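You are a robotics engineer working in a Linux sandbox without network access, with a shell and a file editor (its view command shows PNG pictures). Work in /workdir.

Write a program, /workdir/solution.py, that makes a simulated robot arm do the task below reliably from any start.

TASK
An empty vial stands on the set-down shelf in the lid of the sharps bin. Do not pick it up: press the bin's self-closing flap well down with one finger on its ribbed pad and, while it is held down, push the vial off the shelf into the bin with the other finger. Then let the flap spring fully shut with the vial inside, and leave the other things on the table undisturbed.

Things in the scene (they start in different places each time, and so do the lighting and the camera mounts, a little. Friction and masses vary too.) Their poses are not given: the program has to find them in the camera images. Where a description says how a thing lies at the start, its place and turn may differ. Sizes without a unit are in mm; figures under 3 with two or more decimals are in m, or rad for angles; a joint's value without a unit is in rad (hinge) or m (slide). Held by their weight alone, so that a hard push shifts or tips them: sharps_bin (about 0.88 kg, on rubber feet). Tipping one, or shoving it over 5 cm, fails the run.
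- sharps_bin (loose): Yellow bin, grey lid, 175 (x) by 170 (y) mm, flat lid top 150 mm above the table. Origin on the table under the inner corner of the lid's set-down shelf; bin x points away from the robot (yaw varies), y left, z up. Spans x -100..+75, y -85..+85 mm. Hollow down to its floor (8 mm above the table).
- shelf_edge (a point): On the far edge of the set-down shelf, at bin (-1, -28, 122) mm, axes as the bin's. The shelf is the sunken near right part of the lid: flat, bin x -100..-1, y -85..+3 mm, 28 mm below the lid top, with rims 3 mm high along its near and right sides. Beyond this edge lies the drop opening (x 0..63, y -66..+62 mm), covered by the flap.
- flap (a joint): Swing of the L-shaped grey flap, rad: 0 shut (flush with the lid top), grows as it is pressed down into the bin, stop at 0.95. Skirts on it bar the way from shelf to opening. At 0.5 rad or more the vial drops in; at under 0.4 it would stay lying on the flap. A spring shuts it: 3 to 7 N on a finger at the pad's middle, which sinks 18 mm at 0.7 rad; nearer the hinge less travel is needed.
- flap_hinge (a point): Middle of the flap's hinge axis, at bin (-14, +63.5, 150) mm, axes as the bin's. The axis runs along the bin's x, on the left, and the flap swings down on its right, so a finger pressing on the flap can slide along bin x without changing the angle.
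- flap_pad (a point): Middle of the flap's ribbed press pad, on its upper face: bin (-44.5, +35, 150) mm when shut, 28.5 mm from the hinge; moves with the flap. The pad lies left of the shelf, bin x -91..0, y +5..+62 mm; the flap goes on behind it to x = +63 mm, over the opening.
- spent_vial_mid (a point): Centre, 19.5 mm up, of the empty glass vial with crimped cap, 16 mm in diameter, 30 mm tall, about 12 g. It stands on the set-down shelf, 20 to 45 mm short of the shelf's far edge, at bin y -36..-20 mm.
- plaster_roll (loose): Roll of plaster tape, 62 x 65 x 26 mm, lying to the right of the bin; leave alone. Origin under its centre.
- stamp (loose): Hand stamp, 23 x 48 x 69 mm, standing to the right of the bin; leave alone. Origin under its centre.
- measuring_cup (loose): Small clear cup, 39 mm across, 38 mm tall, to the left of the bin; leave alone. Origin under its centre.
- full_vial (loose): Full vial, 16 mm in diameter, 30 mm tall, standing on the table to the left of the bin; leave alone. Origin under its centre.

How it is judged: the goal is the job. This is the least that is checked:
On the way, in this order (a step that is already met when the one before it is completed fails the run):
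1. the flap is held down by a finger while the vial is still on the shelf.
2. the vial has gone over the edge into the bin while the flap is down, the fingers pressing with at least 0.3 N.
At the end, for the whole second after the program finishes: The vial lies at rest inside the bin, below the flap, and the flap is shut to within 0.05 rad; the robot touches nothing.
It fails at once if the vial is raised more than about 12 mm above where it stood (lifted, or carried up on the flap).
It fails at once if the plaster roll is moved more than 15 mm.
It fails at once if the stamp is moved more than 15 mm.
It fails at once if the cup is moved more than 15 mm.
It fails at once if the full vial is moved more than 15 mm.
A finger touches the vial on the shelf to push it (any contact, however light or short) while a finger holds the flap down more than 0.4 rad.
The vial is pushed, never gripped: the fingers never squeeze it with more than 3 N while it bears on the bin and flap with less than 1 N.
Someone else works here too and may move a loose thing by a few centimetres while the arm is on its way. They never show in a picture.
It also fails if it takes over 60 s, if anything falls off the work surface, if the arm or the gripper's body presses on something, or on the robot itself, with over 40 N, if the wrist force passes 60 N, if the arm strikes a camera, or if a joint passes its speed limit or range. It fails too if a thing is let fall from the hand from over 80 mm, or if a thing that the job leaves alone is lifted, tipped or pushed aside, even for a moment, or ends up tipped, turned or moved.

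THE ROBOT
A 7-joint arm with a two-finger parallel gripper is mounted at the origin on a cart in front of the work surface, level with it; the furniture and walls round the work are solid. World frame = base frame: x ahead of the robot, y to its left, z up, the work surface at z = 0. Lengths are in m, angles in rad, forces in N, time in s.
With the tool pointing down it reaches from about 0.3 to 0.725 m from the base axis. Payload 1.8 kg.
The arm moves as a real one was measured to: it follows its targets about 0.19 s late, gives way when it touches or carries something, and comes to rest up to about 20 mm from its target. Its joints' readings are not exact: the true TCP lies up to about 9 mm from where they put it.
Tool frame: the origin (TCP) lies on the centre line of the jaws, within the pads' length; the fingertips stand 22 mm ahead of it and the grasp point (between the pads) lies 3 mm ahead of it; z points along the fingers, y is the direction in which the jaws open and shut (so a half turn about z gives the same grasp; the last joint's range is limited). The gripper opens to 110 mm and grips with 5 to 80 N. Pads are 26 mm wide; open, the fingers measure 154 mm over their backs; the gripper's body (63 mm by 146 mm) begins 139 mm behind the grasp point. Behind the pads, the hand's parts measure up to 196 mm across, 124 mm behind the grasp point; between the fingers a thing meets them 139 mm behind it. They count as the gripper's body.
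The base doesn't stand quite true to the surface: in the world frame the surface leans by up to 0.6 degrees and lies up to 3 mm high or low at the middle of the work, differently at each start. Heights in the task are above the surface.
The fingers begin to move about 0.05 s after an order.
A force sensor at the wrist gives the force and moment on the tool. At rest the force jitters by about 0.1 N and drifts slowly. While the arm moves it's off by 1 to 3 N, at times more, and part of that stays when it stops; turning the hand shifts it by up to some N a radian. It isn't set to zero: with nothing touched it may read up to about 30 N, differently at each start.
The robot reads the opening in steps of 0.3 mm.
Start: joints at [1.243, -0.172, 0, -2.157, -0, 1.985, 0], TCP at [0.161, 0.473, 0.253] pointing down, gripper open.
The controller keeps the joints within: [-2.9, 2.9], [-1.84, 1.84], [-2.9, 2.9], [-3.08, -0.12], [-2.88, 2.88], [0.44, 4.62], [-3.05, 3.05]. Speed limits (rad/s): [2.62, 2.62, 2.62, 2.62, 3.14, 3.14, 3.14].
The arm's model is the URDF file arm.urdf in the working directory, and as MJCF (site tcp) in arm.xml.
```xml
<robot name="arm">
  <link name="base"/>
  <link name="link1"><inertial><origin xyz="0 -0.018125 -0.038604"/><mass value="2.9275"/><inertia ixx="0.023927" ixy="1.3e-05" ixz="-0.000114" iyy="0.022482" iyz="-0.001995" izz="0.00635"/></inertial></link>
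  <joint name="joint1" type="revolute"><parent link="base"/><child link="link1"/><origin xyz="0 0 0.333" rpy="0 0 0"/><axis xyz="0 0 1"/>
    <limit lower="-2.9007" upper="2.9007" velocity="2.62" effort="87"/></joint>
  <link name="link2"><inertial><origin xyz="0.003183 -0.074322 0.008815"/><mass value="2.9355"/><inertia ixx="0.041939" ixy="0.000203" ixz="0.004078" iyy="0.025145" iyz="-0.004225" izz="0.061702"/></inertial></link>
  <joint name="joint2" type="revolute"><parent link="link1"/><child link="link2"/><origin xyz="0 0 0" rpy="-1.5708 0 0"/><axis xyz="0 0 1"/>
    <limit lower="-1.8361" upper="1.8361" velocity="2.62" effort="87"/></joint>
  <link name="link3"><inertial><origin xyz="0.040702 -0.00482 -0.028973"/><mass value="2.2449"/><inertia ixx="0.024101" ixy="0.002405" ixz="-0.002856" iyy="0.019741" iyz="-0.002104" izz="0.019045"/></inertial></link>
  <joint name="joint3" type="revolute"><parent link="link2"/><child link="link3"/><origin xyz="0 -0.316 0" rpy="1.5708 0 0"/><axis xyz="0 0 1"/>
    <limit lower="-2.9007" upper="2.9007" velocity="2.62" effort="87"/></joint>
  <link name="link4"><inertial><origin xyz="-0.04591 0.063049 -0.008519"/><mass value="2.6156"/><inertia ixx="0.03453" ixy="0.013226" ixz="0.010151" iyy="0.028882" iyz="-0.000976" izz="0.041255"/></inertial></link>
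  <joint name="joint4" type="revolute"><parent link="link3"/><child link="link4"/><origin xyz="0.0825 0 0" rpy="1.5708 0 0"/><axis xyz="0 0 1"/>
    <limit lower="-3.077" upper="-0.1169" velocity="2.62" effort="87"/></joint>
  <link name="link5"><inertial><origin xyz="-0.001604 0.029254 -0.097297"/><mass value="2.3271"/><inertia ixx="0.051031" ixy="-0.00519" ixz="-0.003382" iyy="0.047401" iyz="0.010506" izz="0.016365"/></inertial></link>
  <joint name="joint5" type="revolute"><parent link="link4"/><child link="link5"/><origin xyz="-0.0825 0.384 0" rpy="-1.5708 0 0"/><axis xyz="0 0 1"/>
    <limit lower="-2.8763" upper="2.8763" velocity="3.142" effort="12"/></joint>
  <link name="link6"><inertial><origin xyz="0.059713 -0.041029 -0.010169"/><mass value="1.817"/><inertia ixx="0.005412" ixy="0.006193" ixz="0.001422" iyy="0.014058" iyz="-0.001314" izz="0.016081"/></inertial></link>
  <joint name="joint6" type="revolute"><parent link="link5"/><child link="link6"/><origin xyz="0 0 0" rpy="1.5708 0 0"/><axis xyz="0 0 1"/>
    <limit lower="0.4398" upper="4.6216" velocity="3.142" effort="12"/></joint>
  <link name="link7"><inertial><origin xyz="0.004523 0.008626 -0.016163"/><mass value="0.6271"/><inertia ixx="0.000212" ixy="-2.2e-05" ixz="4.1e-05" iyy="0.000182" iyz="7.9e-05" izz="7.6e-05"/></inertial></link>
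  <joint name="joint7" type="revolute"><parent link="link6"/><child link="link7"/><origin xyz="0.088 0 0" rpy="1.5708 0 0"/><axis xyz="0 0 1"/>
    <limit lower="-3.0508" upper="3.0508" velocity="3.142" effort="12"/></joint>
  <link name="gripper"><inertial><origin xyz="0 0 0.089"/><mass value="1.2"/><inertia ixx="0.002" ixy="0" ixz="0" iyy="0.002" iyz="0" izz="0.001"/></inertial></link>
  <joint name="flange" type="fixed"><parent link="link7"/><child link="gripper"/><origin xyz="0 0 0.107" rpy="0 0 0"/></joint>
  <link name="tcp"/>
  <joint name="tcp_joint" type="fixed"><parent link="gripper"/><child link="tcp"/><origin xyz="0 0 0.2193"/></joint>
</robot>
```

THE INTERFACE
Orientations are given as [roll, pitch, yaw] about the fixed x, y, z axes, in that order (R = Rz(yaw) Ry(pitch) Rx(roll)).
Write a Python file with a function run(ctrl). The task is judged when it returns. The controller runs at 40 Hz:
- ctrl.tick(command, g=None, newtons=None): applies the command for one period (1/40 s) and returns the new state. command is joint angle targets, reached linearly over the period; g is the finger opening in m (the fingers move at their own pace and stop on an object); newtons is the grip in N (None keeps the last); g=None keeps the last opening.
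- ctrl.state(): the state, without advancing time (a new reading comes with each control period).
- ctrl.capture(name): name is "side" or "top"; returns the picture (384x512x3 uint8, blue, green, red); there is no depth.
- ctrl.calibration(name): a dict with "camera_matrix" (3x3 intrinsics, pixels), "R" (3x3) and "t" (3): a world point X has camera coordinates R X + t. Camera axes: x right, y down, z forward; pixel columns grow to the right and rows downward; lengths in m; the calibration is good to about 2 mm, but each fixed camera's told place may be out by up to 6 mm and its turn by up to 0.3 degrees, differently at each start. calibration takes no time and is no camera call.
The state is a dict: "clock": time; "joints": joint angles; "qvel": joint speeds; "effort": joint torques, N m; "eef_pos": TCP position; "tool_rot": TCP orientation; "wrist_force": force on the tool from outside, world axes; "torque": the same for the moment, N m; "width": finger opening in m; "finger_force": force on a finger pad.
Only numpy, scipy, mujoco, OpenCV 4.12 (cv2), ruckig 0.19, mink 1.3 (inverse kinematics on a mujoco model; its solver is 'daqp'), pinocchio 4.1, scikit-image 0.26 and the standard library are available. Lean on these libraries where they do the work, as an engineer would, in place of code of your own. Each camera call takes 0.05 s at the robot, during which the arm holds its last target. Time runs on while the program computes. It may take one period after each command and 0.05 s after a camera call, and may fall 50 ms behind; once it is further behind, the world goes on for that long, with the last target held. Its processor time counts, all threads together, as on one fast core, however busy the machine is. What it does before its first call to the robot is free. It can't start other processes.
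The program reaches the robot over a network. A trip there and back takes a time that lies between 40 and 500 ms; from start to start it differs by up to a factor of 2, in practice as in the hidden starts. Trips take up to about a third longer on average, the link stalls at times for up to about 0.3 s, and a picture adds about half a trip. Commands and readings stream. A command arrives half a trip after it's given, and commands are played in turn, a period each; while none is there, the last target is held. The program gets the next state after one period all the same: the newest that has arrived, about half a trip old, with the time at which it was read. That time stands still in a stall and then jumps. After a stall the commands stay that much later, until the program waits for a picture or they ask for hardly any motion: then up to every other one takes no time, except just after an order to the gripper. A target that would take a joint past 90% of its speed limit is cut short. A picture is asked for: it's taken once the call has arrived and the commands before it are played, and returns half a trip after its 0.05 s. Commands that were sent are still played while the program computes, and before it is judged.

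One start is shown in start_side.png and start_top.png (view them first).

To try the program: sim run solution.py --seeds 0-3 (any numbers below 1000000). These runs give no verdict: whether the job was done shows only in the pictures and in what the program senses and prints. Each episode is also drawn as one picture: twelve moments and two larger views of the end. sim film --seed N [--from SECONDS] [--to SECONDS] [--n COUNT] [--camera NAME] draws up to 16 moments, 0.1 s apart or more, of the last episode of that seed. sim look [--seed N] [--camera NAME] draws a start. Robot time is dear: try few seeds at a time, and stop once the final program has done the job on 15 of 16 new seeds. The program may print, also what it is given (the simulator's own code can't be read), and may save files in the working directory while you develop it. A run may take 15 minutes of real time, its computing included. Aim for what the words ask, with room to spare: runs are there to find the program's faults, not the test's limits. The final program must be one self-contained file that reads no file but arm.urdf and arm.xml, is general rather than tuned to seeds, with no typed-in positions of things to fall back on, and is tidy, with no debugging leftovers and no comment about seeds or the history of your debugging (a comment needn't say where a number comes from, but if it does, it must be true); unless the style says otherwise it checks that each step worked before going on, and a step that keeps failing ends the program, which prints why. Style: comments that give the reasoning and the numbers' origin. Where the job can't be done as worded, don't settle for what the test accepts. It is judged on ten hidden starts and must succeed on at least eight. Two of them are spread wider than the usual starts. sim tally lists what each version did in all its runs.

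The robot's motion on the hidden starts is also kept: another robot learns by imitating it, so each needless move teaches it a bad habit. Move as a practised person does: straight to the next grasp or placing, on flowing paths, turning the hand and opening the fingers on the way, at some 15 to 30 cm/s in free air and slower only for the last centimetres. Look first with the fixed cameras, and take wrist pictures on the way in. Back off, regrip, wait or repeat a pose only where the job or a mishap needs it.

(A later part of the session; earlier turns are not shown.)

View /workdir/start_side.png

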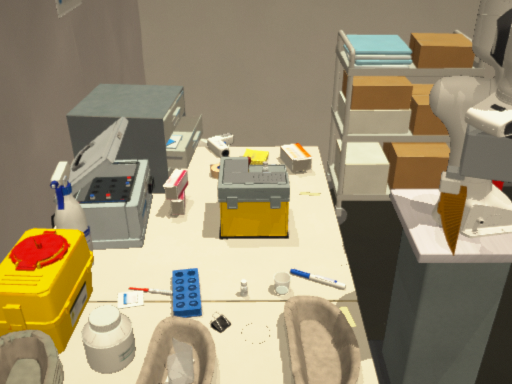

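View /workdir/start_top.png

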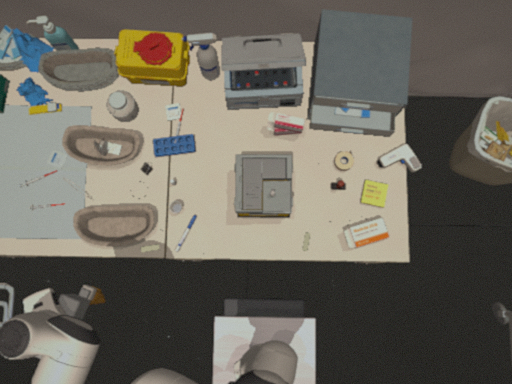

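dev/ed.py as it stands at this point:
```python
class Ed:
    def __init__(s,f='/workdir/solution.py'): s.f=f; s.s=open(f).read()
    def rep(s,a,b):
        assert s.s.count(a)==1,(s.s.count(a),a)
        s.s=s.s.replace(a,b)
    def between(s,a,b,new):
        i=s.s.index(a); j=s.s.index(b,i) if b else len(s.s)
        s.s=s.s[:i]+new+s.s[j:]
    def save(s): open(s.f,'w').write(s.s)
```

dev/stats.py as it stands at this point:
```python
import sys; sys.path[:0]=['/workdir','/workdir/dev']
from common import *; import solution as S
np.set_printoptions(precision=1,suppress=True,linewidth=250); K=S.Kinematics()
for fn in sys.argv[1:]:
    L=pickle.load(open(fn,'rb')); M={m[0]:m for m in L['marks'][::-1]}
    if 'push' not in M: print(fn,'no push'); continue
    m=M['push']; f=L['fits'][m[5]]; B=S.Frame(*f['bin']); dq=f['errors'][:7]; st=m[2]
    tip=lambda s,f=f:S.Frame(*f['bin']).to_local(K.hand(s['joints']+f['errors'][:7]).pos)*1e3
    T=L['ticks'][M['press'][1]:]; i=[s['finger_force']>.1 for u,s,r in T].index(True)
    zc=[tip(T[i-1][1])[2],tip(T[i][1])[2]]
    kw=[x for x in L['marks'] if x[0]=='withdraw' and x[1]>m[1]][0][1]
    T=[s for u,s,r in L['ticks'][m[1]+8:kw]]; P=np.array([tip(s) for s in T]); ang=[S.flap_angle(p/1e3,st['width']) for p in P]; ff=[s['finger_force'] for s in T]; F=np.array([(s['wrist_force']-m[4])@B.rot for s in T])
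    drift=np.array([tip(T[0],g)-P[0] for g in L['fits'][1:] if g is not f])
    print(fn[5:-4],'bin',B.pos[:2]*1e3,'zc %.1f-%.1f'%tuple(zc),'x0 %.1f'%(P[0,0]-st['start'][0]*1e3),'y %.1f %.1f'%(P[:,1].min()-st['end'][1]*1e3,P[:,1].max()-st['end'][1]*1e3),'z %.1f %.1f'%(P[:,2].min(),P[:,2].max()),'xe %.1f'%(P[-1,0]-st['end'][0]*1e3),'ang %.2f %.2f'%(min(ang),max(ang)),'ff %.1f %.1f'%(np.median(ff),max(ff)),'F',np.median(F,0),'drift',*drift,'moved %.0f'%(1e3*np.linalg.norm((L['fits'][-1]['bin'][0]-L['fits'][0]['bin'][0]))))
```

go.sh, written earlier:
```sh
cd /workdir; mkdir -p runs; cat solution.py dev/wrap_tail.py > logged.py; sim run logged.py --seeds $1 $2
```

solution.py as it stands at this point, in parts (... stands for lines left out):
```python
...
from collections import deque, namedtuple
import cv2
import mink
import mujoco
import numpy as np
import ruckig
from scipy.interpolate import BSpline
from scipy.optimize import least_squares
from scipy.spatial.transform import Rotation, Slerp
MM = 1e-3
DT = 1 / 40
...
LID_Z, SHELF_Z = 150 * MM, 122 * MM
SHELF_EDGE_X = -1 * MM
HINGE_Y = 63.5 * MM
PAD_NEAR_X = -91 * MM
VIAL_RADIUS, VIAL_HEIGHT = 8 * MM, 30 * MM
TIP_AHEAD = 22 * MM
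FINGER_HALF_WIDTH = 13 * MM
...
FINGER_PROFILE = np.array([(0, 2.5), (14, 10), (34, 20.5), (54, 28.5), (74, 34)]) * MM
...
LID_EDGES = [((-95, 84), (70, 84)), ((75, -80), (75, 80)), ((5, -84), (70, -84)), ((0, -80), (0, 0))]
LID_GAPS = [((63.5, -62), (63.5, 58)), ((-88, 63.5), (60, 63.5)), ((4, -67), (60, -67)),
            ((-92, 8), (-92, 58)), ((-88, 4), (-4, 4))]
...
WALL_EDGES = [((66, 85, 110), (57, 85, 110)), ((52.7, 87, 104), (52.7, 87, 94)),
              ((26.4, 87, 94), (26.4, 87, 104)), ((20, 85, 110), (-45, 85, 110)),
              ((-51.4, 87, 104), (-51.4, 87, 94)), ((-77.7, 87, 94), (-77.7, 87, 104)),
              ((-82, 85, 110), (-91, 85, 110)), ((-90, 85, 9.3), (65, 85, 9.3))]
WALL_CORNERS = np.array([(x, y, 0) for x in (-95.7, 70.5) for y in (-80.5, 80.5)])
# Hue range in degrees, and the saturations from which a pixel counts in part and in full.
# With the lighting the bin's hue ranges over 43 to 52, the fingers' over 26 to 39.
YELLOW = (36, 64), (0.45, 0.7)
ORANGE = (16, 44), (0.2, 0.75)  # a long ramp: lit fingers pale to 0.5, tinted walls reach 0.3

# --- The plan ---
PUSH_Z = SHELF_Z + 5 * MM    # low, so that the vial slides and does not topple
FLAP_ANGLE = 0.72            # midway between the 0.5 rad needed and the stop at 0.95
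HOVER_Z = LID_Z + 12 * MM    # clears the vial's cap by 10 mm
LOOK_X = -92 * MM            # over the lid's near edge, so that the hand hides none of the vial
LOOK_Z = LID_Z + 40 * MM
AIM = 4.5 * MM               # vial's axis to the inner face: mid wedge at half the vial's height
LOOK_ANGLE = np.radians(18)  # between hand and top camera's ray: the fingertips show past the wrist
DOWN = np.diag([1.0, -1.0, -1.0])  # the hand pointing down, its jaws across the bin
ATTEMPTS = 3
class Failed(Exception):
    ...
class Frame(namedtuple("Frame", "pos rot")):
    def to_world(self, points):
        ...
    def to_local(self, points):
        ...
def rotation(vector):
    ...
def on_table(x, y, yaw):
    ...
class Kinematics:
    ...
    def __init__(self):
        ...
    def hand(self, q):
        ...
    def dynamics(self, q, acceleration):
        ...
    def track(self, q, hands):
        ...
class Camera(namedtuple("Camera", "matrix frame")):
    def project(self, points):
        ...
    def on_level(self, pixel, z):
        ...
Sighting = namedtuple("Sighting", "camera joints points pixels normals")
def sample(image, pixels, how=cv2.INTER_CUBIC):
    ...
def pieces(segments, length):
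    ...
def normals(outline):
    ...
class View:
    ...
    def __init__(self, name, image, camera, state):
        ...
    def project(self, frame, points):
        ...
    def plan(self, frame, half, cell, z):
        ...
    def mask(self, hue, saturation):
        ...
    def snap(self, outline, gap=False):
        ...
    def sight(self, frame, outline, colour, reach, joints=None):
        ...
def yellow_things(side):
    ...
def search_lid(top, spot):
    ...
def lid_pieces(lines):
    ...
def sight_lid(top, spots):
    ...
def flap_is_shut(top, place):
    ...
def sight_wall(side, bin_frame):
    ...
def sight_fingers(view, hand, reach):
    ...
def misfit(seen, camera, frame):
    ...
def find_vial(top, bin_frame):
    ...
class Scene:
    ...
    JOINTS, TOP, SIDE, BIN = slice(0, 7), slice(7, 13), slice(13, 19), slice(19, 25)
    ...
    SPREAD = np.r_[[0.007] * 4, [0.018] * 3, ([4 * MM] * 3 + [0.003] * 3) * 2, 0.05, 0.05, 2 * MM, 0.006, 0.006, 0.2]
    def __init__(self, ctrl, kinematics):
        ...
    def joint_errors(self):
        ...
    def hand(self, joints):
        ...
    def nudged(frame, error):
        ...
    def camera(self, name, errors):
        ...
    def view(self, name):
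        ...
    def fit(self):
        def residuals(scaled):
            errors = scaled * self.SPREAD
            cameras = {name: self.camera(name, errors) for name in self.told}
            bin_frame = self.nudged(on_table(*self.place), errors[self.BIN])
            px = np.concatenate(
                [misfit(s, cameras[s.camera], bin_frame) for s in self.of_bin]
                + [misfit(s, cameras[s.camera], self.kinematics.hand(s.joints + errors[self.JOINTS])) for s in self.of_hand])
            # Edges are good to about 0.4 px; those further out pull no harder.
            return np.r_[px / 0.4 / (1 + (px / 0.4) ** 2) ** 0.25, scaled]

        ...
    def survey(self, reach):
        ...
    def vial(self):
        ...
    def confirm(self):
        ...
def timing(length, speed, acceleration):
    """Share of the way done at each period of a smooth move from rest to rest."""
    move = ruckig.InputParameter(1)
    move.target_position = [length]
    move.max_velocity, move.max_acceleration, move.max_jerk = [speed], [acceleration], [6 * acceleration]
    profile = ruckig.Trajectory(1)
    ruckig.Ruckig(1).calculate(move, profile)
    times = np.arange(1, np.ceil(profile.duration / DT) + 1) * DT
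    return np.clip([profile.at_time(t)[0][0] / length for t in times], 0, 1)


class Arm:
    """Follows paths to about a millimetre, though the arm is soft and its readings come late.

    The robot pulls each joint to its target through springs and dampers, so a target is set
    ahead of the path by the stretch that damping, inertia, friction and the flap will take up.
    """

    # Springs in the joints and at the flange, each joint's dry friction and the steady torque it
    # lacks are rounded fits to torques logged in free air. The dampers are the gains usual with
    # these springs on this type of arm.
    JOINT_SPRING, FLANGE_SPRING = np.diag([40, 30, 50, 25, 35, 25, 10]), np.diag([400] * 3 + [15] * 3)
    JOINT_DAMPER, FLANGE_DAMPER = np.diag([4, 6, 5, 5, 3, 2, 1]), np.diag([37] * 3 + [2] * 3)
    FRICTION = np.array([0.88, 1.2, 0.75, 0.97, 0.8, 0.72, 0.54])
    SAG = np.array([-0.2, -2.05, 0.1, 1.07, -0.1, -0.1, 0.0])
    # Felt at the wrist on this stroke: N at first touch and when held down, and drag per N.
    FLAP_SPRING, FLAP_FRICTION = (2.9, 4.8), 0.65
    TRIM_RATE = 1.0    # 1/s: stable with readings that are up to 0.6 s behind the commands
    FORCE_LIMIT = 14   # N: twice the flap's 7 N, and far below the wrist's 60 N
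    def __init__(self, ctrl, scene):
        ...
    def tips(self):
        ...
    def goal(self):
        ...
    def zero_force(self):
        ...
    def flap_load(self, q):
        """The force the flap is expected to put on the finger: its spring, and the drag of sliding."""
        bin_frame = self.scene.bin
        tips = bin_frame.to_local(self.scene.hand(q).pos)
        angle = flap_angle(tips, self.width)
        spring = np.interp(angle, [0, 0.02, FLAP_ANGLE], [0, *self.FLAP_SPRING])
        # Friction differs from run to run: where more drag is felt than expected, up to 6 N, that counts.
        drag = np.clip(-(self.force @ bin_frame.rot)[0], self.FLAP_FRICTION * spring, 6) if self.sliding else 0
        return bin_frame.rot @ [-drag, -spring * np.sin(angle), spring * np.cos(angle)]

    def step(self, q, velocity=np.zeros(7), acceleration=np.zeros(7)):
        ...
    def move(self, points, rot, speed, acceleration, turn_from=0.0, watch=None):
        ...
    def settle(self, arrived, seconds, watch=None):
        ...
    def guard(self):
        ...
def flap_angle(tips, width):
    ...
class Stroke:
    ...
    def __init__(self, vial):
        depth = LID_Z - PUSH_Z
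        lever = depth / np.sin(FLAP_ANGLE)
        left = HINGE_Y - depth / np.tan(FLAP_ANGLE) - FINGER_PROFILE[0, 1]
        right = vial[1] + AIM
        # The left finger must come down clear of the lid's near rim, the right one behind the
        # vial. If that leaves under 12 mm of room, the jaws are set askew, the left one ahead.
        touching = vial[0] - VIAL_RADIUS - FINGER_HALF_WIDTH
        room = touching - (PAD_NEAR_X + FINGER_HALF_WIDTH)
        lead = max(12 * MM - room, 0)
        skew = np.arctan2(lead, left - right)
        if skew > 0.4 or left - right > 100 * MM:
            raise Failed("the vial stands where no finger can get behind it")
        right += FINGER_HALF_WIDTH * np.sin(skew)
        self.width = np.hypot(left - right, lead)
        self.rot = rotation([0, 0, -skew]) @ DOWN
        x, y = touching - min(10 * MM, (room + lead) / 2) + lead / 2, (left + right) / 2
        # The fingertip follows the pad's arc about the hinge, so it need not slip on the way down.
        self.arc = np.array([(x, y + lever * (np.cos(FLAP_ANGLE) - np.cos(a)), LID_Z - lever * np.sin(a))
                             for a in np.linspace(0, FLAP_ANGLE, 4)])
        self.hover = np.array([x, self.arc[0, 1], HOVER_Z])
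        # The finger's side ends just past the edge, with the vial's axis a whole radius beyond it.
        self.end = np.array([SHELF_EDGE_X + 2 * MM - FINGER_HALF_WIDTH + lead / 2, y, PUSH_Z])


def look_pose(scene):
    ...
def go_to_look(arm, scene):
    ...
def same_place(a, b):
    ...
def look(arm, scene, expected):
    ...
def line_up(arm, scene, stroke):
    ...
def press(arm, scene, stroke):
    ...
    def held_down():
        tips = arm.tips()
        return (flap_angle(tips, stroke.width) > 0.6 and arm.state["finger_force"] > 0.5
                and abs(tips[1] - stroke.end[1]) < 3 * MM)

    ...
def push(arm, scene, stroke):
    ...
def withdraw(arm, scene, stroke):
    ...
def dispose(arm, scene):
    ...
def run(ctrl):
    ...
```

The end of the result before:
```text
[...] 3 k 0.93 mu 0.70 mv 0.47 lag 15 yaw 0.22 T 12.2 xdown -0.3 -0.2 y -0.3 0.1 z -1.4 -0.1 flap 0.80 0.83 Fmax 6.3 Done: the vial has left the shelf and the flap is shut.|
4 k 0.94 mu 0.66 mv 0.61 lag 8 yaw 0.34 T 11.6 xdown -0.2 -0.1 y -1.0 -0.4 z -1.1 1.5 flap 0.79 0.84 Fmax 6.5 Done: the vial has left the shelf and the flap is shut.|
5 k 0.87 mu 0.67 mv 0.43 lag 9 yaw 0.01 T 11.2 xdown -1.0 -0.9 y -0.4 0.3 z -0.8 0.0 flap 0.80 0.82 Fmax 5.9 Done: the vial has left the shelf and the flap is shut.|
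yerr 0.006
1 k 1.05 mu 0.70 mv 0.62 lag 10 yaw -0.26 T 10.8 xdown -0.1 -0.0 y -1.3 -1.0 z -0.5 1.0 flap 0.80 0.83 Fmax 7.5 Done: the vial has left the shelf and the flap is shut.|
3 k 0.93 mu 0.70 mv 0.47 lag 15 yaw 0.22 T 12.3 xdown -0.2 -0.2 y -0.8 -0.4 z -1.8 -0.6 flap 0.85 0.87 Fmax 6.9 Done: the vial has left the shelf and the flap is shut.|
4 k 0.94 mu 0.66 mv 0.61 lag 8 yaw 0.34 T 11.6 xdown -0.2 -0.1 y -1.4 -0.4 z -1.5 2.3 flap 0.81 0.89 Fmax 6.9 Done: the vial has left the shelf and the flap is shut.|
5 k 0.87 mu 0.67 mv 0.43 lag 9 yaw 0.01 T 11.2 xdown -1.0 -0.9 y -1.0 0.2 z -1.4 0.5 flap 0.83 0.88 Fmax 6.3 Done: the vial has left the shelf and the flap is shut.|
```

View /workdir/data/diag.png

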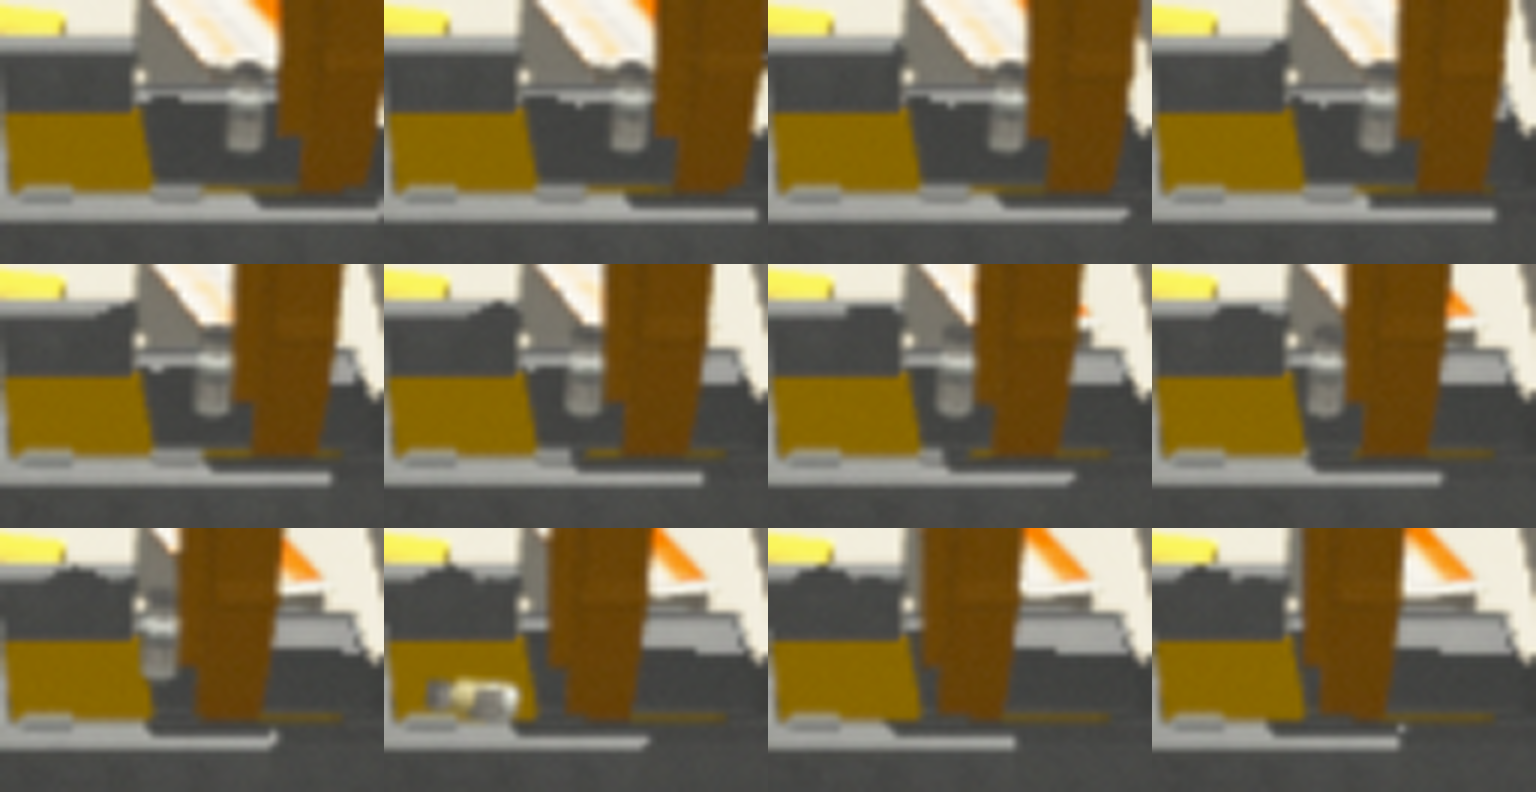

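```bash
cd /workdir; rm -f logged.py; md5sum solution.py; sim run solution.py --seeds 100-107
```

```text
3f749a705306472f1e6931bcf7c5a10a  solution.py
seed 100: ran (12.62 s, 0.75 s of it while the program computed)
  peaks (forces smoothed over 0.04 s; joint_speed as a share of its limit): {'wrist_N': 5.7, 'joint_speed': 0.45}
  printed:
    Done: the vial has left the shelf and the flap is shut.
seed 101: ran (13.54 s, 1.05 s of it while the program computed)
  peaks (forces smoothed over 0.04 s; joint_speed as a share of its limit): {'wrist_N': 5.71, 'joint_speed': 0.49}
  printed:
    Done: the vial has left the shelf and the flap is shut.
seed 102: ran (12.52 s, 0.67 s of it while the program computed)
  peaks (forces smoothed over 0.04 s; joint_speed as a share of its limit): {'wrist_N': 5.44, 'joint_speed': 0.38}
  printed:
    Done: the vial has left the shelf and the flap is shut.
seed 103: ran (14.04 s, 0.78 s of it while the program computed)
  peaks (forces smoothed over 0.04 s; joint_speed as a share of its limit): {'wrist_N': 5.79, 'joint_speed': 0.41}
  printed:
    Done: the vial has left the shelf and the flap is shut.
seed 104: ran (12.76 s, 0.45 s of it while the program computed)
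  peaks (forces smoothed over 0.04 s; joint_speed as a share of its limit): {'wrist_N': 5.58, 'joint_speed': 0.47}
  printed:
    Done: the vial has left the shelf and the flap is shut.
seed 105: ran (13.31 s, 0.92 s of it while the program computed)
  peaks (forces smoothed over 0.04 s; joint_speed as a share of its limit): {'wrist_N': 6.0, 'joint_speed': 0.44}
  printed:
    Done: the vial has left the shelf and the flap is shut.
seed 106: ran (13.02 s, 0.51 s of it while the program computed)
  peaks (forces smoothed over 0.04 s; joint_speed as a share of its limit): {'wrist_N': 5.58, 'joint_speed': 0.43}
  printed:
    Done: the vial has left the shelf and the flap is shut.
seed 107: ran (13.42 s, 0.58 s of it while the program computed)
  peaks (forces smoothed over 0.04 s; joint_speed as a share of its limit): {'wrist_N': 5.35, 'joint_speed': 0.49}
  printed:
    Done: the vial has left the shelf and the flap is shut.
seed 100 drawn, picture: /workdir/pics/film_40_100.png
seed 101 drawn, picture: /workdir/pics/film_40_101.png
seed 102 drawn, picture: /workdir/pics/film_40_102.png
seed 103 drawn, picture: /workdir/pics/film_40_103.png
seed 104 drawn, picture: /workdir/pics/film_40_104.png
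seed 105 drawn, picture: /workdir/pics/film_40_105.png
seed 106 drawn, picture: /workdir/pics/film_40_106.png
seed 107 drawn, picture: /workdir/pics/film_40_107.png
8 run
```

```bash
cd /workdir; sim run solution.py --seeds 108-115 | grep -v drawn; sim tally solution.py; python - <<'E'
import cv2,glob,numpy as np
T=[];S=[]
for s in range(100,116):
    im=cv2.imread(glob.glob(f'pics/film_*_{s}.png')[0]); t=cv2.resize(im[675+120:675+310,190:450],None,fx=1.5,fy=1.5,interpolation=cv2.INTER_CUBIC); cv2.putText(t,str(s),(4,18),0,.6,(0,0,255),2); T.append(t)
    S.append(cv2.resize(im[675+150:675+370,600+180:600+440],None,fx=1.5,fy=1.5,interpolation=cv2.INTER_CUBIC))
for n,X in(('a',T),('b',S)): cv2.imwrite(f'/tmp/{n}.png',np.vstack([np.hstack(X[i:i+4]) for i in range(0,16,4)]))
E
```

View /tmp/a.png

View /tmp/b.png

```text
seed 108: ran (13.02 s, 0.87 s of it while the program computed)
  peaks (forces smoothed over 0.04 s; joint_speed as a share of its limit): {'wrist_N': 5.8, 'joint_speed': 0.44}
  printed:
    Done: the vial has left the shelf and the flap is shut.
seed 109: ran (14.2 s, 0.73 s of it while the program computed)
  peaks (forces smoothed over 0.04 s; joint_speed as a share of its limit): {'wrist_N': 5.79, 'joint_speed': 0.45}
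  printed:
    Done: the vial has left the shelf and the flap is shut.
seed 110: ran (14.09 s, 0.95 s of it while the program computed)
  peaks (forces smoothed over 0.04 s; joint_speed as a share of its limit): {'wrist_N': 5.6, 'joint_speed': 0.43}
  printed:
    Done: the vial has left the shelf and the flap is shut.
seed 111: ran (13.96 s, 0.64 s of it while the program computed)
  peaks (forces smoothed over 0.04 s; joint_speed as a share of its limit): {'wrist_N': 5.48, 'joint_speed': 0.4}
  printed:
    Done: the vial has left the shelf and the flap is shut.
seed 112: ran (13.18 s, 0.8 s of it while the program computed)
  peaks (forces smoothed over 0.04 s; joint_speed as a share of its limit): {'wrist_N': 5.92, 'joint_speed': 0.42}
  printed:
    Done: the vial has left the shelf and the flap is shut.
seed 113: ran (13.28 s, 0.79 s of it while the program computed)
  peaks (forces smoothed over 0.04 s; joint_speed as a share of its limit): {'wrist_N': 5.82, 'joint_speed': 0.45}
  printed:
    Done: the vial has left the shelf and the flap is shut.
seed 114: ran (13.24 s, 0.68 s of it while the program computed)
  peaks (forces smoothed over 0.04 s; joint_speed as a share of its limit): {'wrist_N': 5.49, 'joint_speed': 0.44}
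  printed:
    Done: the vial has left the shelf and the flap is shut.
seed 115: ran (13.73 s, 0.53 s of it while the program computed)
  peaks (forces smoothed over 0.04 s; joint_speed as a share of its limit): {'wrist_N': 5.51, 'joint_speed': 0.41}
  printed:
    Done: the vial has left the shelf and the flap is shut.
8 run
version 1, dev/grab.py: 2 runs, on seeds 0-1; peak wrist force 0 N, highest fall 0 mm, largest shift of a thing to be left alone 0 mm
version 2, dev/explore.py: 1 runs, on seeds 0; peak wrist force 1 N, highest fall 0 mm, largest shift of a thing to be left alone 0 mm
version 3, dev/grab.py: 8 runs, on seeds 2-9; peak wrist force 0 N, highest fall 0 mm, largest shift of a thing to be left alone 0 mm
version 4, logged.py: 1 runs, on seeds 0; peak wrist force 20 N, highest fall 48 mm, largest shift of a thing to be left alone 0 mm
version 5, logged.py: 4 runs, on seeds 1-4; peak wrist force 6 N, highest fall 41 mm, largest shift of a thing to be left alone 0 mm
version 6, logged.py: 4 runs, on seeds 3,5-7; peak wrist force 6 N, highest fall 45 mm, largest shift of a thing to be left alone 0 mm
version 7, logged.py: 8 runs, on seeds 6,8-14; peak wrist force 6 N, highest fall 45 mm, largest shift of a thing to be left alone 0 mm
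version 8, inj_a.py: 1 runs, on seeds 15; peak wrist force 6 N, highest fall 58 mm, largest shift of a thing to be left alone 0 mm
version 9, inj_b.py: 1 runs, on seeds 16; peak wrist force 5 N, highest fall 49 mm, largest shift of a thing to be left alone 0 mm
version 10, inj_c.py: 1 runs, on seeds 17; peak wrist force 5 N, highest fall 28 mm, largest shift of a thing to be left alone 0 mm
version 11, diag.py: 1 runs, on seeds 3; peak wrist force 6 N, highest fall 34 mm, largest shift of a thing to be left alone 0 mm
version 12, solution.py as it stands: 16 runs, on seeds 100-115; peak wrist force 6 N, highest fall 84 mm, largest shift of a thing to be left alone 0 mm
```

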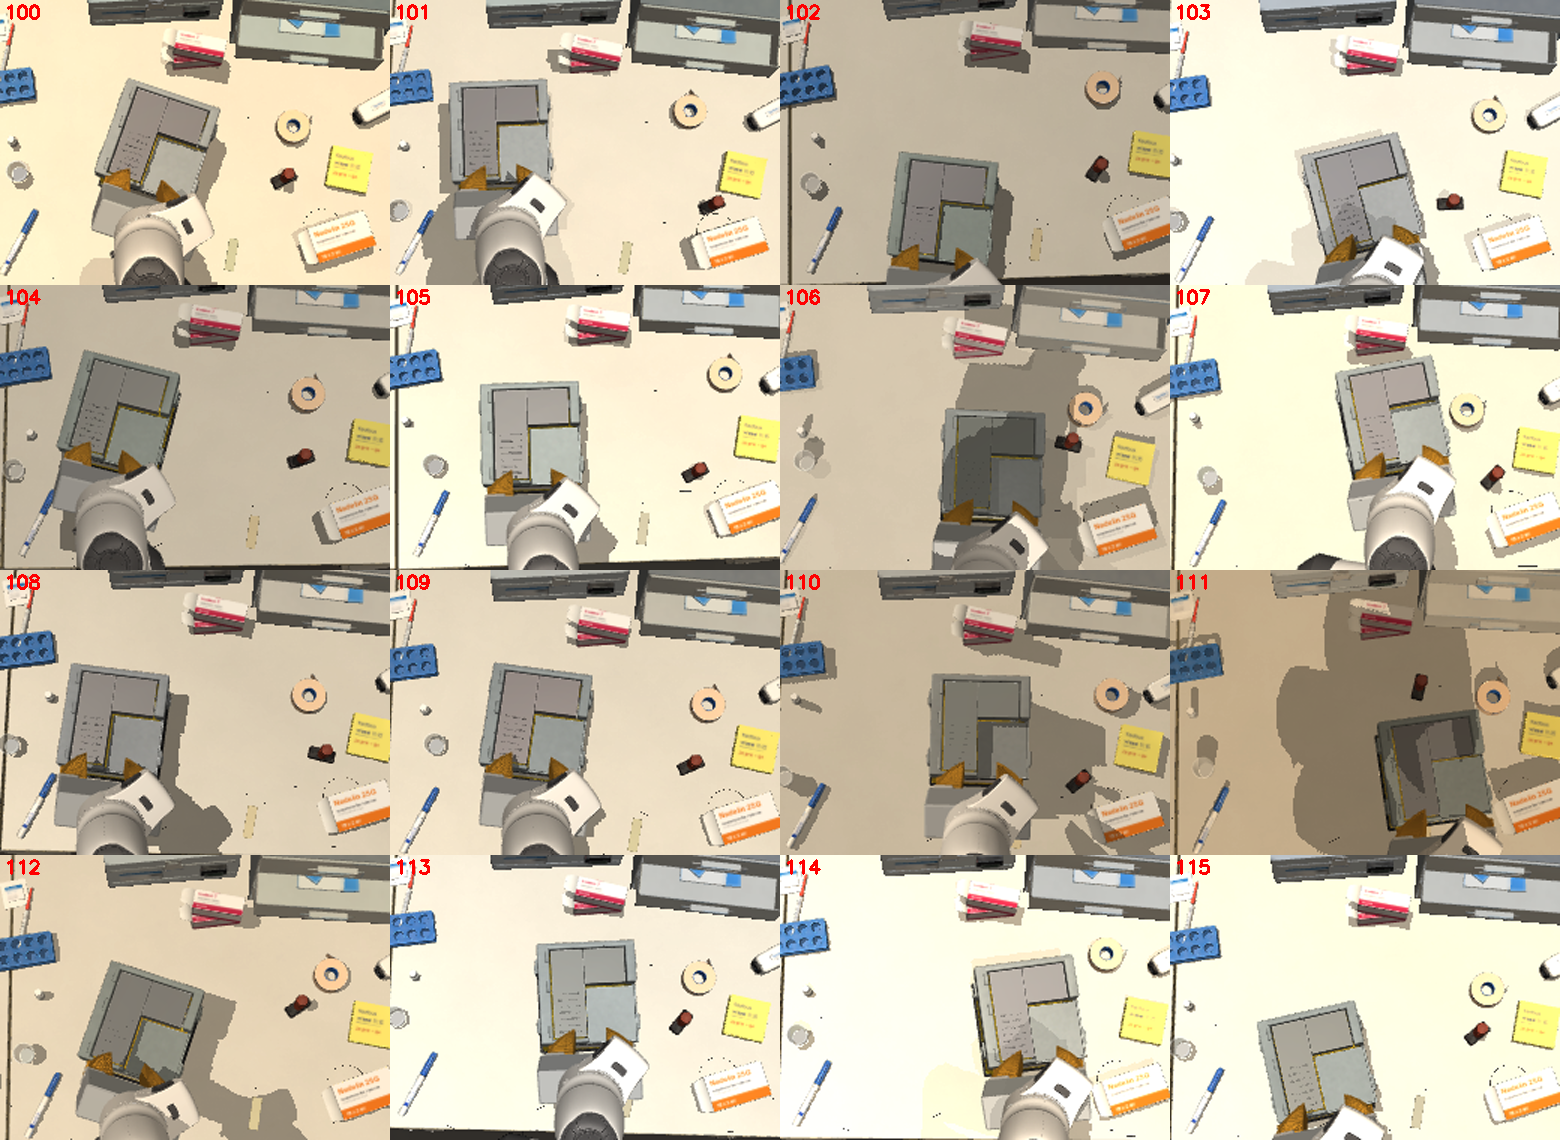

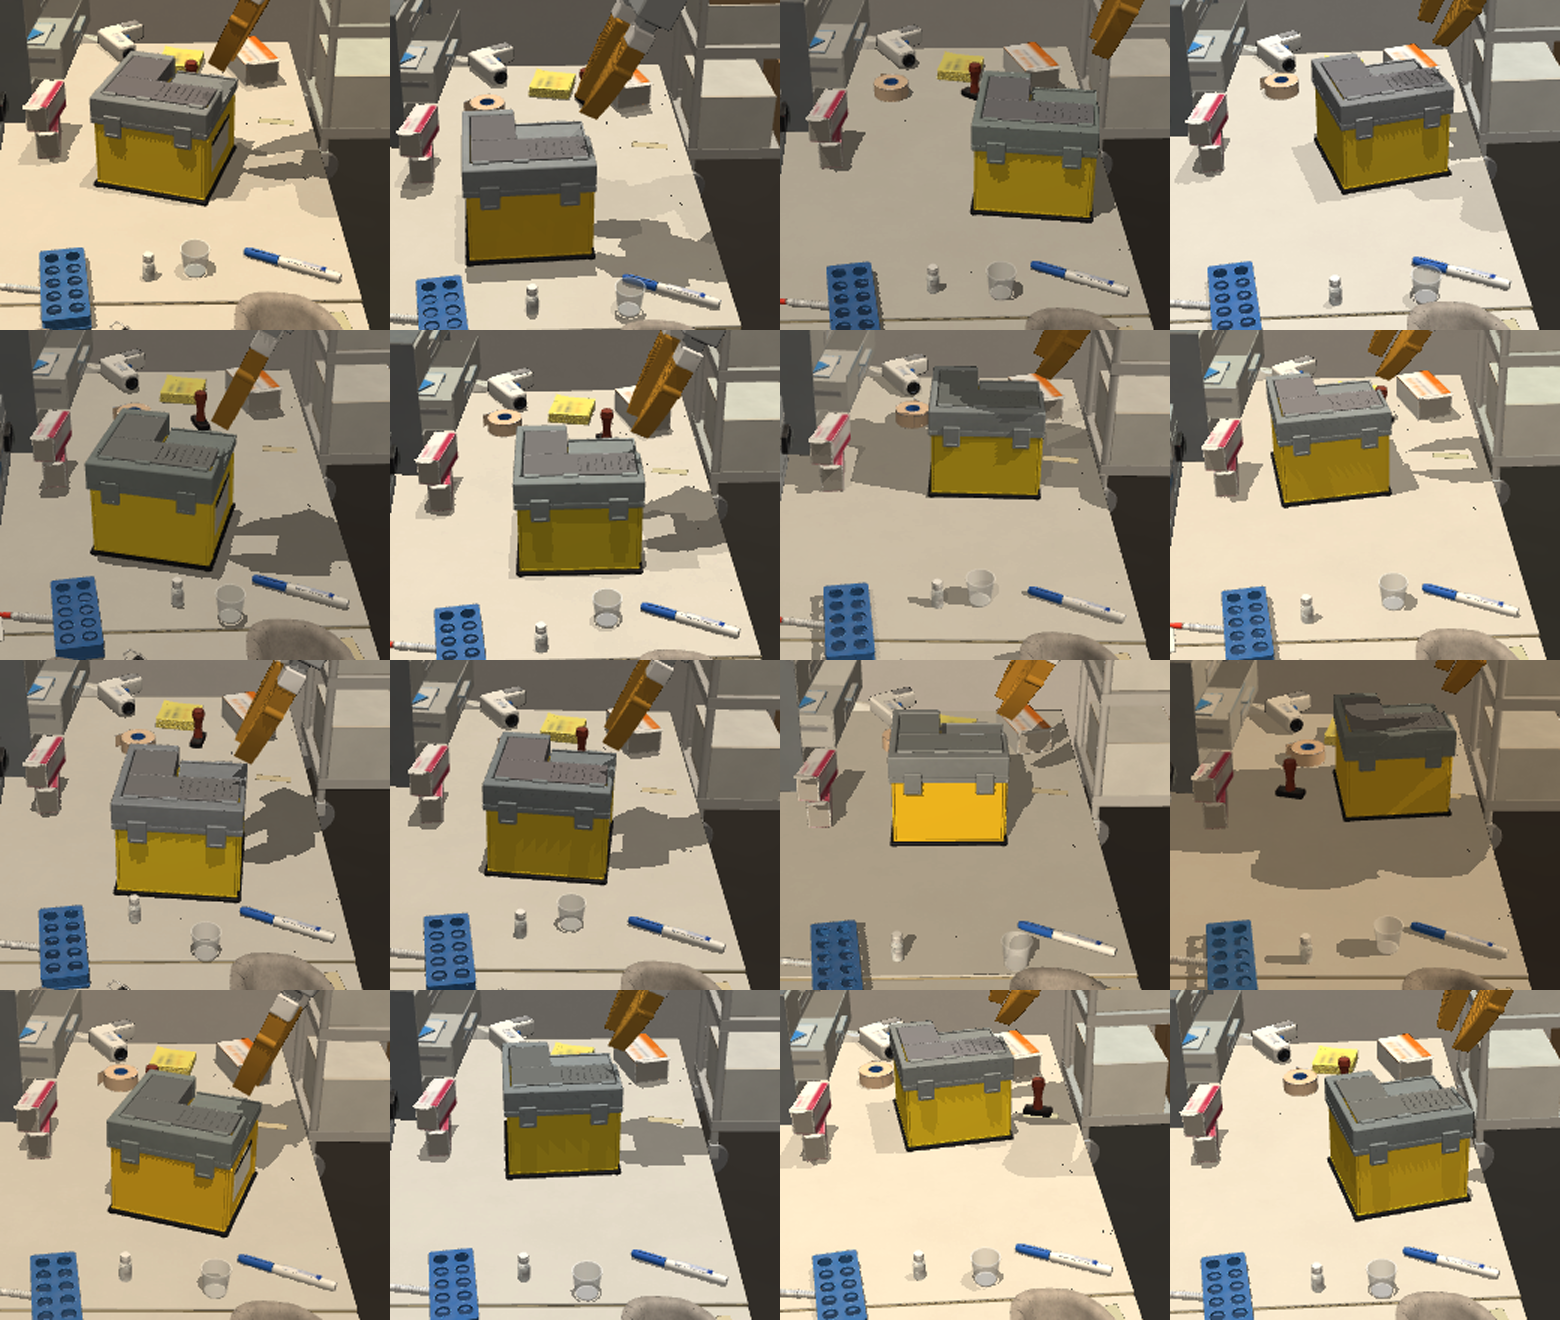

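```bash
cd /workdir; cat > dev/fall.py <<'E'
import mujoco, numpy as np
r=np.random.default_rng(0)
def fall(a,y,mu):
    x=f'''<mujoco><compiler angle="radian"/><option timestep=".001" cone="elliptic"/><default><geom solref=".005 1" friction="{mu}"/></default><worldbody><geom type="plane" size="1 1 1" pos="0 0 .008"/>
    <geom type="box" pos="-.0505 -.041 .12" size=".0495 .044 .002"/><geom type="box" pos="0 -.083 .06" size=".1 .005 .06"/><geom type="box" pos=".073 0 .06" size=".005 .1 .06"/>
    <body pos="0 .0635 .15" euler="{a} 0 0"><geom type="box" pos=".0315 -.06475 -.0015" size=".0315 .06475 .0015"/></body>
    <body name="f" pos="-.03 {y} .14"><joint type="slide" axis="1 0 0" armature="1000"/><geom type="box" size=".013 .005 .013" friction=".8"/></body>
    <body pos="-.008 {y} .122"><freejoint/><geom type="cylinder" size=".008 .011" pos="0 0 .011" mass=".006"/><geom type="cylinder" size=".0065 .004" pos="0 0 .026" mass=".006"/></body></worldbody></mujoco>'''
    m=mujoco.MjModel.from_xml_string(x); d=mujoco.MjData(m); v=r.uniform(.02,.035); z0=None; best=0; t_in=None; t0=None
    for i in range(2500):
        d.qvel[0]=v*(d.qpos[0]<.018); mujoco.mj_step(m,d); z=d.xipos[-1][2]
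        if d.ncon or z0 is None: z0=z
        best=max(best,z0-z)
        if t0 is None and z<.13: t0=d.time
        if t_in is None and z<.035: t_in=d.time-t0
    return best*1e3,t_in or 9
for a in (.55,.6,.65,.7,.75,.8):
    o=[]
    for y in (-.018,-.024,-.03,-.033,-.036,-.04):
        R=np.array([fall(a+r.uniform(-.01,.01),y+r.uniform(-.001,.001),r.uniform(.25,.5)) for _ in range(6)]); o.append('%3d/%3d %.2fs'%(np.median(R[:,0]),R[:,0].max(),R[:,1].max()))
    print(a,' | '.join(o))
E
python dev/fall.py
```

```text
0.55  46/ 49 0.22s |  47/ 49 0.22s |  45/ 50 0.21s |  47/ 50 0.20s |  46/ 49 0.20s |  40/ 47 0.19s
0.6  34/ 38 0.20s |  35/ 40 0.20s |  36/ 37 0.20s |  37/ 39 0.19s |  39/ 41 0.18s |  41/ 43 0.18s
0.65  34/ 37 0.19s |  38/ 41 0.18s |  41/ 43 0.18s |  43/ 46 0.17s |  45/ 46 0.16s |  48/ 50 0.16s
0.7  45/ 50 0.17s |  49/ 55 0.16s |  47/ 52 0.16s |  50/ 51 0.15s |  53/ 54 0.15s |  55/ 57 0.14s
0.75  49/ 51 0.17s |  51/ 52 0.15s |  55/ 57 0.15s |  57/ 59 0.15s |  60/ 63 0.14s | 112/113 0.11s
0.8  52/ 54 0.15s |  57/ 58 0.15s |  63/ 64 0.15s |  68/112 0.12s | 111/113 0.11s | 112/113 0.11s
```

```bash
cd /workdir/dev; python - <<'E'
from ed import Ed
e=Ed()
e.rep("""FLAP_ANGLE = 0.72            # midway between the 0.5 rad needed and the stop at 0.95
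""","""# Well past the 0.5 rad needed, yet the 130 mm flap still reaches to y = -40 mm, under the vial,
# and breaks its fall: the glass slides off it instead of dropping 114 mm to the bin's floor.
FLAP_ANGLE = 0.64
""")
e.rep("""    # Felt at the wrist on this stroke: N at first touch and when held down, and drag per N.
    FLAP_SPRING, FLAP_FRICTION = (2.9, 4.8), 0.65
""","""    # From the forces felt while pressing and sliding: the flap's spring (N m when shut, N m/rad)
    # and the finger's friction on it.
    FLAP_PRELOAD, FLAP_RATE, FLAP_FRICTION = 0.10, 0.093, 0.65
""")
e.rep("""        spring = np.interp(angle, [0, 0.02, FLAP_ANGLE], [0, *self.FLAP_SPRING])
""","""        spring = min(angle / 0.02, 1) * (self.FLAP_PRELOAD + self.FLAP_RATE * angle) / FLAP_LEVER
""")
e.rep("FLAP_ANGLE = 0.64\n","FLAP_ANGLE = 0.64\nFLAP_LEVER = (LID_Z - PUSH_Z) / np.sin(FLAP_ANGLE)  # hinge to fingertip: 39 mm, on the pad's 57\n".replace(": 39 mm, on the pad's 57"," (39 mm), well inside the pad"))
e.rep("""        depth = LID_Z - PUSH_Z
        lever = depth / np.sin(FLAP_ANGLE)
        left = HINGE_Y - depth / np.tan(FLAP_ANGLE) - FINGER_PROFILE[0, 1]
""","""        left = HINGE_Y - FLAP_LEVER * np.cos(FLAP_ANGLE) - FINGER_PROFILE[0, 1]
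""")
e.rep("""        self.arc = np.array([(x, y + lever * (np.cos(FLAP_ANGLE) - np.cos(a)), LID_Z - lever * np.sin(a))
""","""        self.arc = np.array([(x, y + FLAP_LEVER * (np.cos(FLAP_ANGLE) - np.cos(a)), LID_Z - FLAP_LEVER * np.sin(a))
""")
e.rep("stroke.width) > 0.6 and","stroke.width) > 0.56 and")
e.rep("SHELF_EDGE_X + 2 * MM","SHELF_EDGE_X + 2 * MM")
e.save()
E
cd ..; python dev/surrogate.py 10 2 | cut -c1-150; mv runs/* old/; bash dev/go.sh 15,16 | grep -v drawn; python dev/stats.py runs/*; sim tally | tail -1; rm logged.py; sed -n 50,66p solution.py; awk 'length>120' solution.py
```

```text
0 k 1.21 mu 1.04 mv 0.52 lag 6 yaw -0.33 T 11.1 xdown -0.2 -0.2 y -1.2 0.0 z 0.6 2.2 flap 0.61 0.67 Fmax 7.9 Done: the vial has left the shelf and the
1 k 1.05 mu 0.70 mv 0.62 lag 10 yaw -0.26 T 10.5 xdown -0.1 -0.0 y 0.4 0.6 z 0.4 0.7 flap 0.63 0.64 Fmax 5.4 Done: the vial has left the shelf and the
2 k 0.88 mu 0.91 mv 0.33 lag 12 yaw 0.23 T 12.0 xdown -0.9 -0.9 y 0.2 0.7 z -1.3 0.2 flap 0.67 0.70 Fmax 5.2 Done: the vial has left the shelf and the
3 k 0.93 mu 0.70 mv 0.47 lag 15 yaw 0.22 T 12.2 xdown -0.2 -0.2 y 0.4 0.8 z -0.5 0.1 flap 0.64 0.66 Fmax 4.9 Done: the vial has left the shelf and the
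4 k 0.94 mu 0.66 mv 0.61 lag 8 yaw 0.34 T 11.6 xdown -0.2 -0.1 y -0.3 0.1 z -0.4 0.4 flap 0.65 0.68 Fmax 4.9 Done: the vial has left the shelf and the
5 k 0.87 mu 0.67 mv 0.43 lag 9 yaw 0.01 T 11.2 xdown -1.0 -1.0 y 0.2 0.8 z -0.1 0.2 flap 0.65 0.65 Fmax 4.4 Done: the vial has left the shelf and the 
6 k 1.01 mu 0.84 mv 0.55 lag 13 yaw -0.09 T 11.9 xdown -0.1 -0.1 y 0.1 0.7 z -0.9 0.8 flap 0.63 0.67 Fmax 5.6 Done: the vial has left the shelf and th
7 k 1.26 mu 1.01 mv 0.25 lag 14 yaw 0.20 T 12.3 xdown 0.3 0.4 y -0.1 0.5 z -0.3 1.7 flap 0.62 0.65 Fmax 7.6 Done: the vial has left the shelf and the 
8 k 1.04 mu 0.67 mv 0.45 lag 14 yaw -0.13 T 11.4 xdown 0.2 0.3 y 0.2 0.3 z 0.6 0.8 flap 0.63 0.63 Fmax 5.2 Done: the vial has left the shelf and the f
9 k 1.31 mu 1.04 mv 0.64 lag 14 yaw 0.07 T 12.1 xdown -0.9 -0.8 y -0.1 0.4 z 0.7 3.0 flap 0.57 0.63 Fmax 7.9 Done: the vial has left the shelf and the
seed 15: ran (13.91 s, 0.78 s of it while the program computed)
  peaks (forces smoothed over 0.04 s; joint_speed as a share of its limit): {'wrist_N': 5.04, 'joint_speed': 0.47}
  printed:
    Done: the vial has left the shelf and the flap is shut.
    /workdir/runs/221060_3258.pkl
seed 16: ran (14.86 s, 0.94 s of it while the program computed)
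  peaks (forces smoothed over 0.04 s; joint_speed as a share of its limit): {'wrist_N': 4.61, 'joint_speed': 0.48}
  printed:
    Done: the vial has left the shelf and the flap is shut.
    /workdir/runs/221052_3257.pkl
2 run
221052_3257 bin [607.3 -99.4] zc 153.0-150.9 x0 -0.2 y -0.8 1.1 z 125.7 127.5 xe -1.7 ang 0.64 0.67 ff 1.9 2.0 F [-2.2 -2.2  3.4] drift [-1.3 -0.5  1.4] [-0.2  0.1 -0.1] moved 3
221060_3258 bin [618.2   7.7] zc 151.8-150.5 x0 -0.3 y -0.6 1.3 z 125.2 128.2 xe -1.5 ang 0.63 0.67 ff 2.0 2.1 F [-2.3 -2.1  3.5] drift [ 0.1 -0.7  0.9] [-0.4  0.3  0.2] moved 4
The program as it stands hasn't run.
YELLOW = (36, 64), (0.45, 0.7)
ORANGE = (16, 44), (0.2, 0.75)  # a long ramp: lit fingers pale to 0.5, tinted walls reach 0.3

# --- The plan ---
PUSH_Z = SHELF_Z + 5 * MM    # low, so that the vial slides and does not topple
# Well past the 0.5 rad needed, yet the 130 mm flap still reaches to y = -40 mm, under the vial,
# and breaks its fall: the glass slides off it instead of dropping 114 mm to the bin's floor.
FLAP_ANGLE = 0.64
FLAP_LEVER = (LID_Z - PUSH_Z) / np.sin(FLAP_ANGLE)  # hinge to fingertip (39 mm), well inside the pad
HOVER_Z = LID_Z + 12 * MM    # clears the vial's cap by 10 mm
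LOOK_X = -92 * MM            # over the lid's near edge, so that the hand hides none of the vial
LOOK_Z = LID_Z + 40 * MM
AIM = 4.5 * MM               # vial's axis to the inner face: mid wedge at half the vial's height
LOOK_ANGLE = np.radians(18)  # between hand and top camera's ray: the fingertips show past the wrist
DOWN = np.diag([1.0, -1.0, -1.0])  # the hand pointing down, its jaws across the bin
ATTEMPTS = 3

                + [misfit(s, cameras[s.camera], self.kinematics.hand(s.joints + errors[self.JOINTS])) for s in self.of_hand])
```

```bash
cd /workdir/dev; python - <<'E'
from ed import Ed
e=Ed()
e.between("            px = np.concatenate(","            # Edges are good","""            frames = [bin_frame] * len(self.of_bin)
            frames += [self.kinematics.hand(seen.joints + errors[self.JOINTS]) for seen in self.of_hand]
            px = np.concatenate([misfit(seen, cameras[seen.camera], frame)
                                 for seen, frame in zip(self.of_bin + self.of_hand, frames)])
""")
e.save()
E
cd ..; python dev/replay.py runs/* | cut -c1-90; sim run solution.py --seeds 200-207 | grep -v -e drawn -e printed; sim tally | tail -2
```

```text
runs/221052_3257.pkl
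   [ 607.  -102.5    0.4] -0.105 [  0.3   0.2   0.1  -2.   10.1 -17.1   2. ] [('top', 28, 
   [ 607.7 -100.2    1.7] -0.107 [-2.1  4.3 -1.7 -0.  17.7 -7.4 24.2] [('top', 46, 0.26), 
   [607.3 -99.4   1. ] -0.107 [-2.8  3.1  1.  -9.  19.1  6.5 24.9] [('side', 39, 0.36), ('
   [607.3 -99.5   1.2] -0.103 [-3.5  3.3  0.6 -8.2 20.9  5.2 25.3] [('top', 40, 0.26), ('s
runs/221060_3258.pkl
   [615.9  10.8  -0.5] -0.310 [ 3.  -1.7  2.9  0.3  7.5 -2.4 -1. ] [('top', 26, 0.32), ('s
   [618.3   7.6  -0.7] -0.311 [-0.4 -0.9  0.7 -1.3  8.6 -3.8 27.2] [('top', 35, 0.31), ('s
   [618.2   7.7  -1.2] -0.311 [-1.9  1.   2.6 -2.6 11.6 -0.6 23.9] [('side', 38, 0.3), ('s
   [618.3   7.7  -1.5] -0.309 [-2.2  1.1  2.8 -2.6 12.5 -0.8 25.3] [('top', 37, 0.33), ('s
seed 200: ran (13.62 s, 0.72 s of it while the program computed)
  peaks (forces smoothed over 0.04 s; joint_speed as a share of its limit): {'wrist_N': 5.08, 'joint_speed': 0.41}
    Done: the vial has left the shelf and the flap is shut.
seed 201: ran (13.82 s, 0.75 s of it while the program computed)
  peaks (forces smoothed over 0.04 s; joint_speed as a share of its limit): {'wrist_N': 5.08, 'joint_speed': 0.42}
    Done: the vial has left the shelf and the flap is shut.
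seed 202: ran (14.6 s, 0.93 s of it while the program computed)
  peaks (forces smoothed over 0.04 s; joint_speed as a share of its limit): {'wrist_N': 4.89, 'joint_speed': 0.45}
    Done: the vial has left the shelf and the flap is shut.
seed 203: ran (31.15 s, 1.02 s of it while the program computed)
  peaks (forces smoothed over 0.04 s; joint_speed as a share of its limit): {'wrist_N': 5.16, 'joint_speed': 0.42}
    The vial is still on the shelf.
    The vial is still on the shelf.
    The vial is still on the shelf.
    Stopped: 3 attempts have failed.
seed 204: ran (14.29 s, 0.73 s of it while the program computed)
  peaks (forces smoothed over 0.04 s; joint_speed as a share of its limit): {'wrist_N': 5.13, 'joint_speed': 0.49}
    Done: the vial has left the shelf and the flap is shut.
seed 205: ran (14.61 s, 0.6 s of it while the program computed)
  peaks (forces smoothed over 0.04 s; joint_speed as a share of its limit): {'wrist_N': 4.85, 'joint_speed': 0.46}
    Done: the vial has left the shelf and the flap is shut.
seed 206: ran (12.92 s, 0.68 s of it while the program computed)
  peaks (forces smoothed over 0.04 s; joint_speed as a share of its limit): {'wrist_N': 4.83, 'joint_speed': 0.47}
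    Done: the vial has left the shelf and the flap is shut.
seed 207: ran (13.22 s, 0.46 s of it while the program computed)
  peaks (forces smoothed over 0.04 s; joint_speed as a share of its limit): {'wrist_N': 4.67, 'joint_speed': 0.43}
    Done: the vial has left the shelf and the flap is shut.
8 run
version 13, logged.py: 2 runs, on seeds 15-16; peak wrist force 5 N, highest fall 38 mm, largest shift of a thing to be left alone 0 mm
version 14, solution.py as it stands: 8 runs, on seeds 200-207; peak wrist force 5 N, highest fall 54 mm, largest shift of a thing to be left alone 0 mm
```

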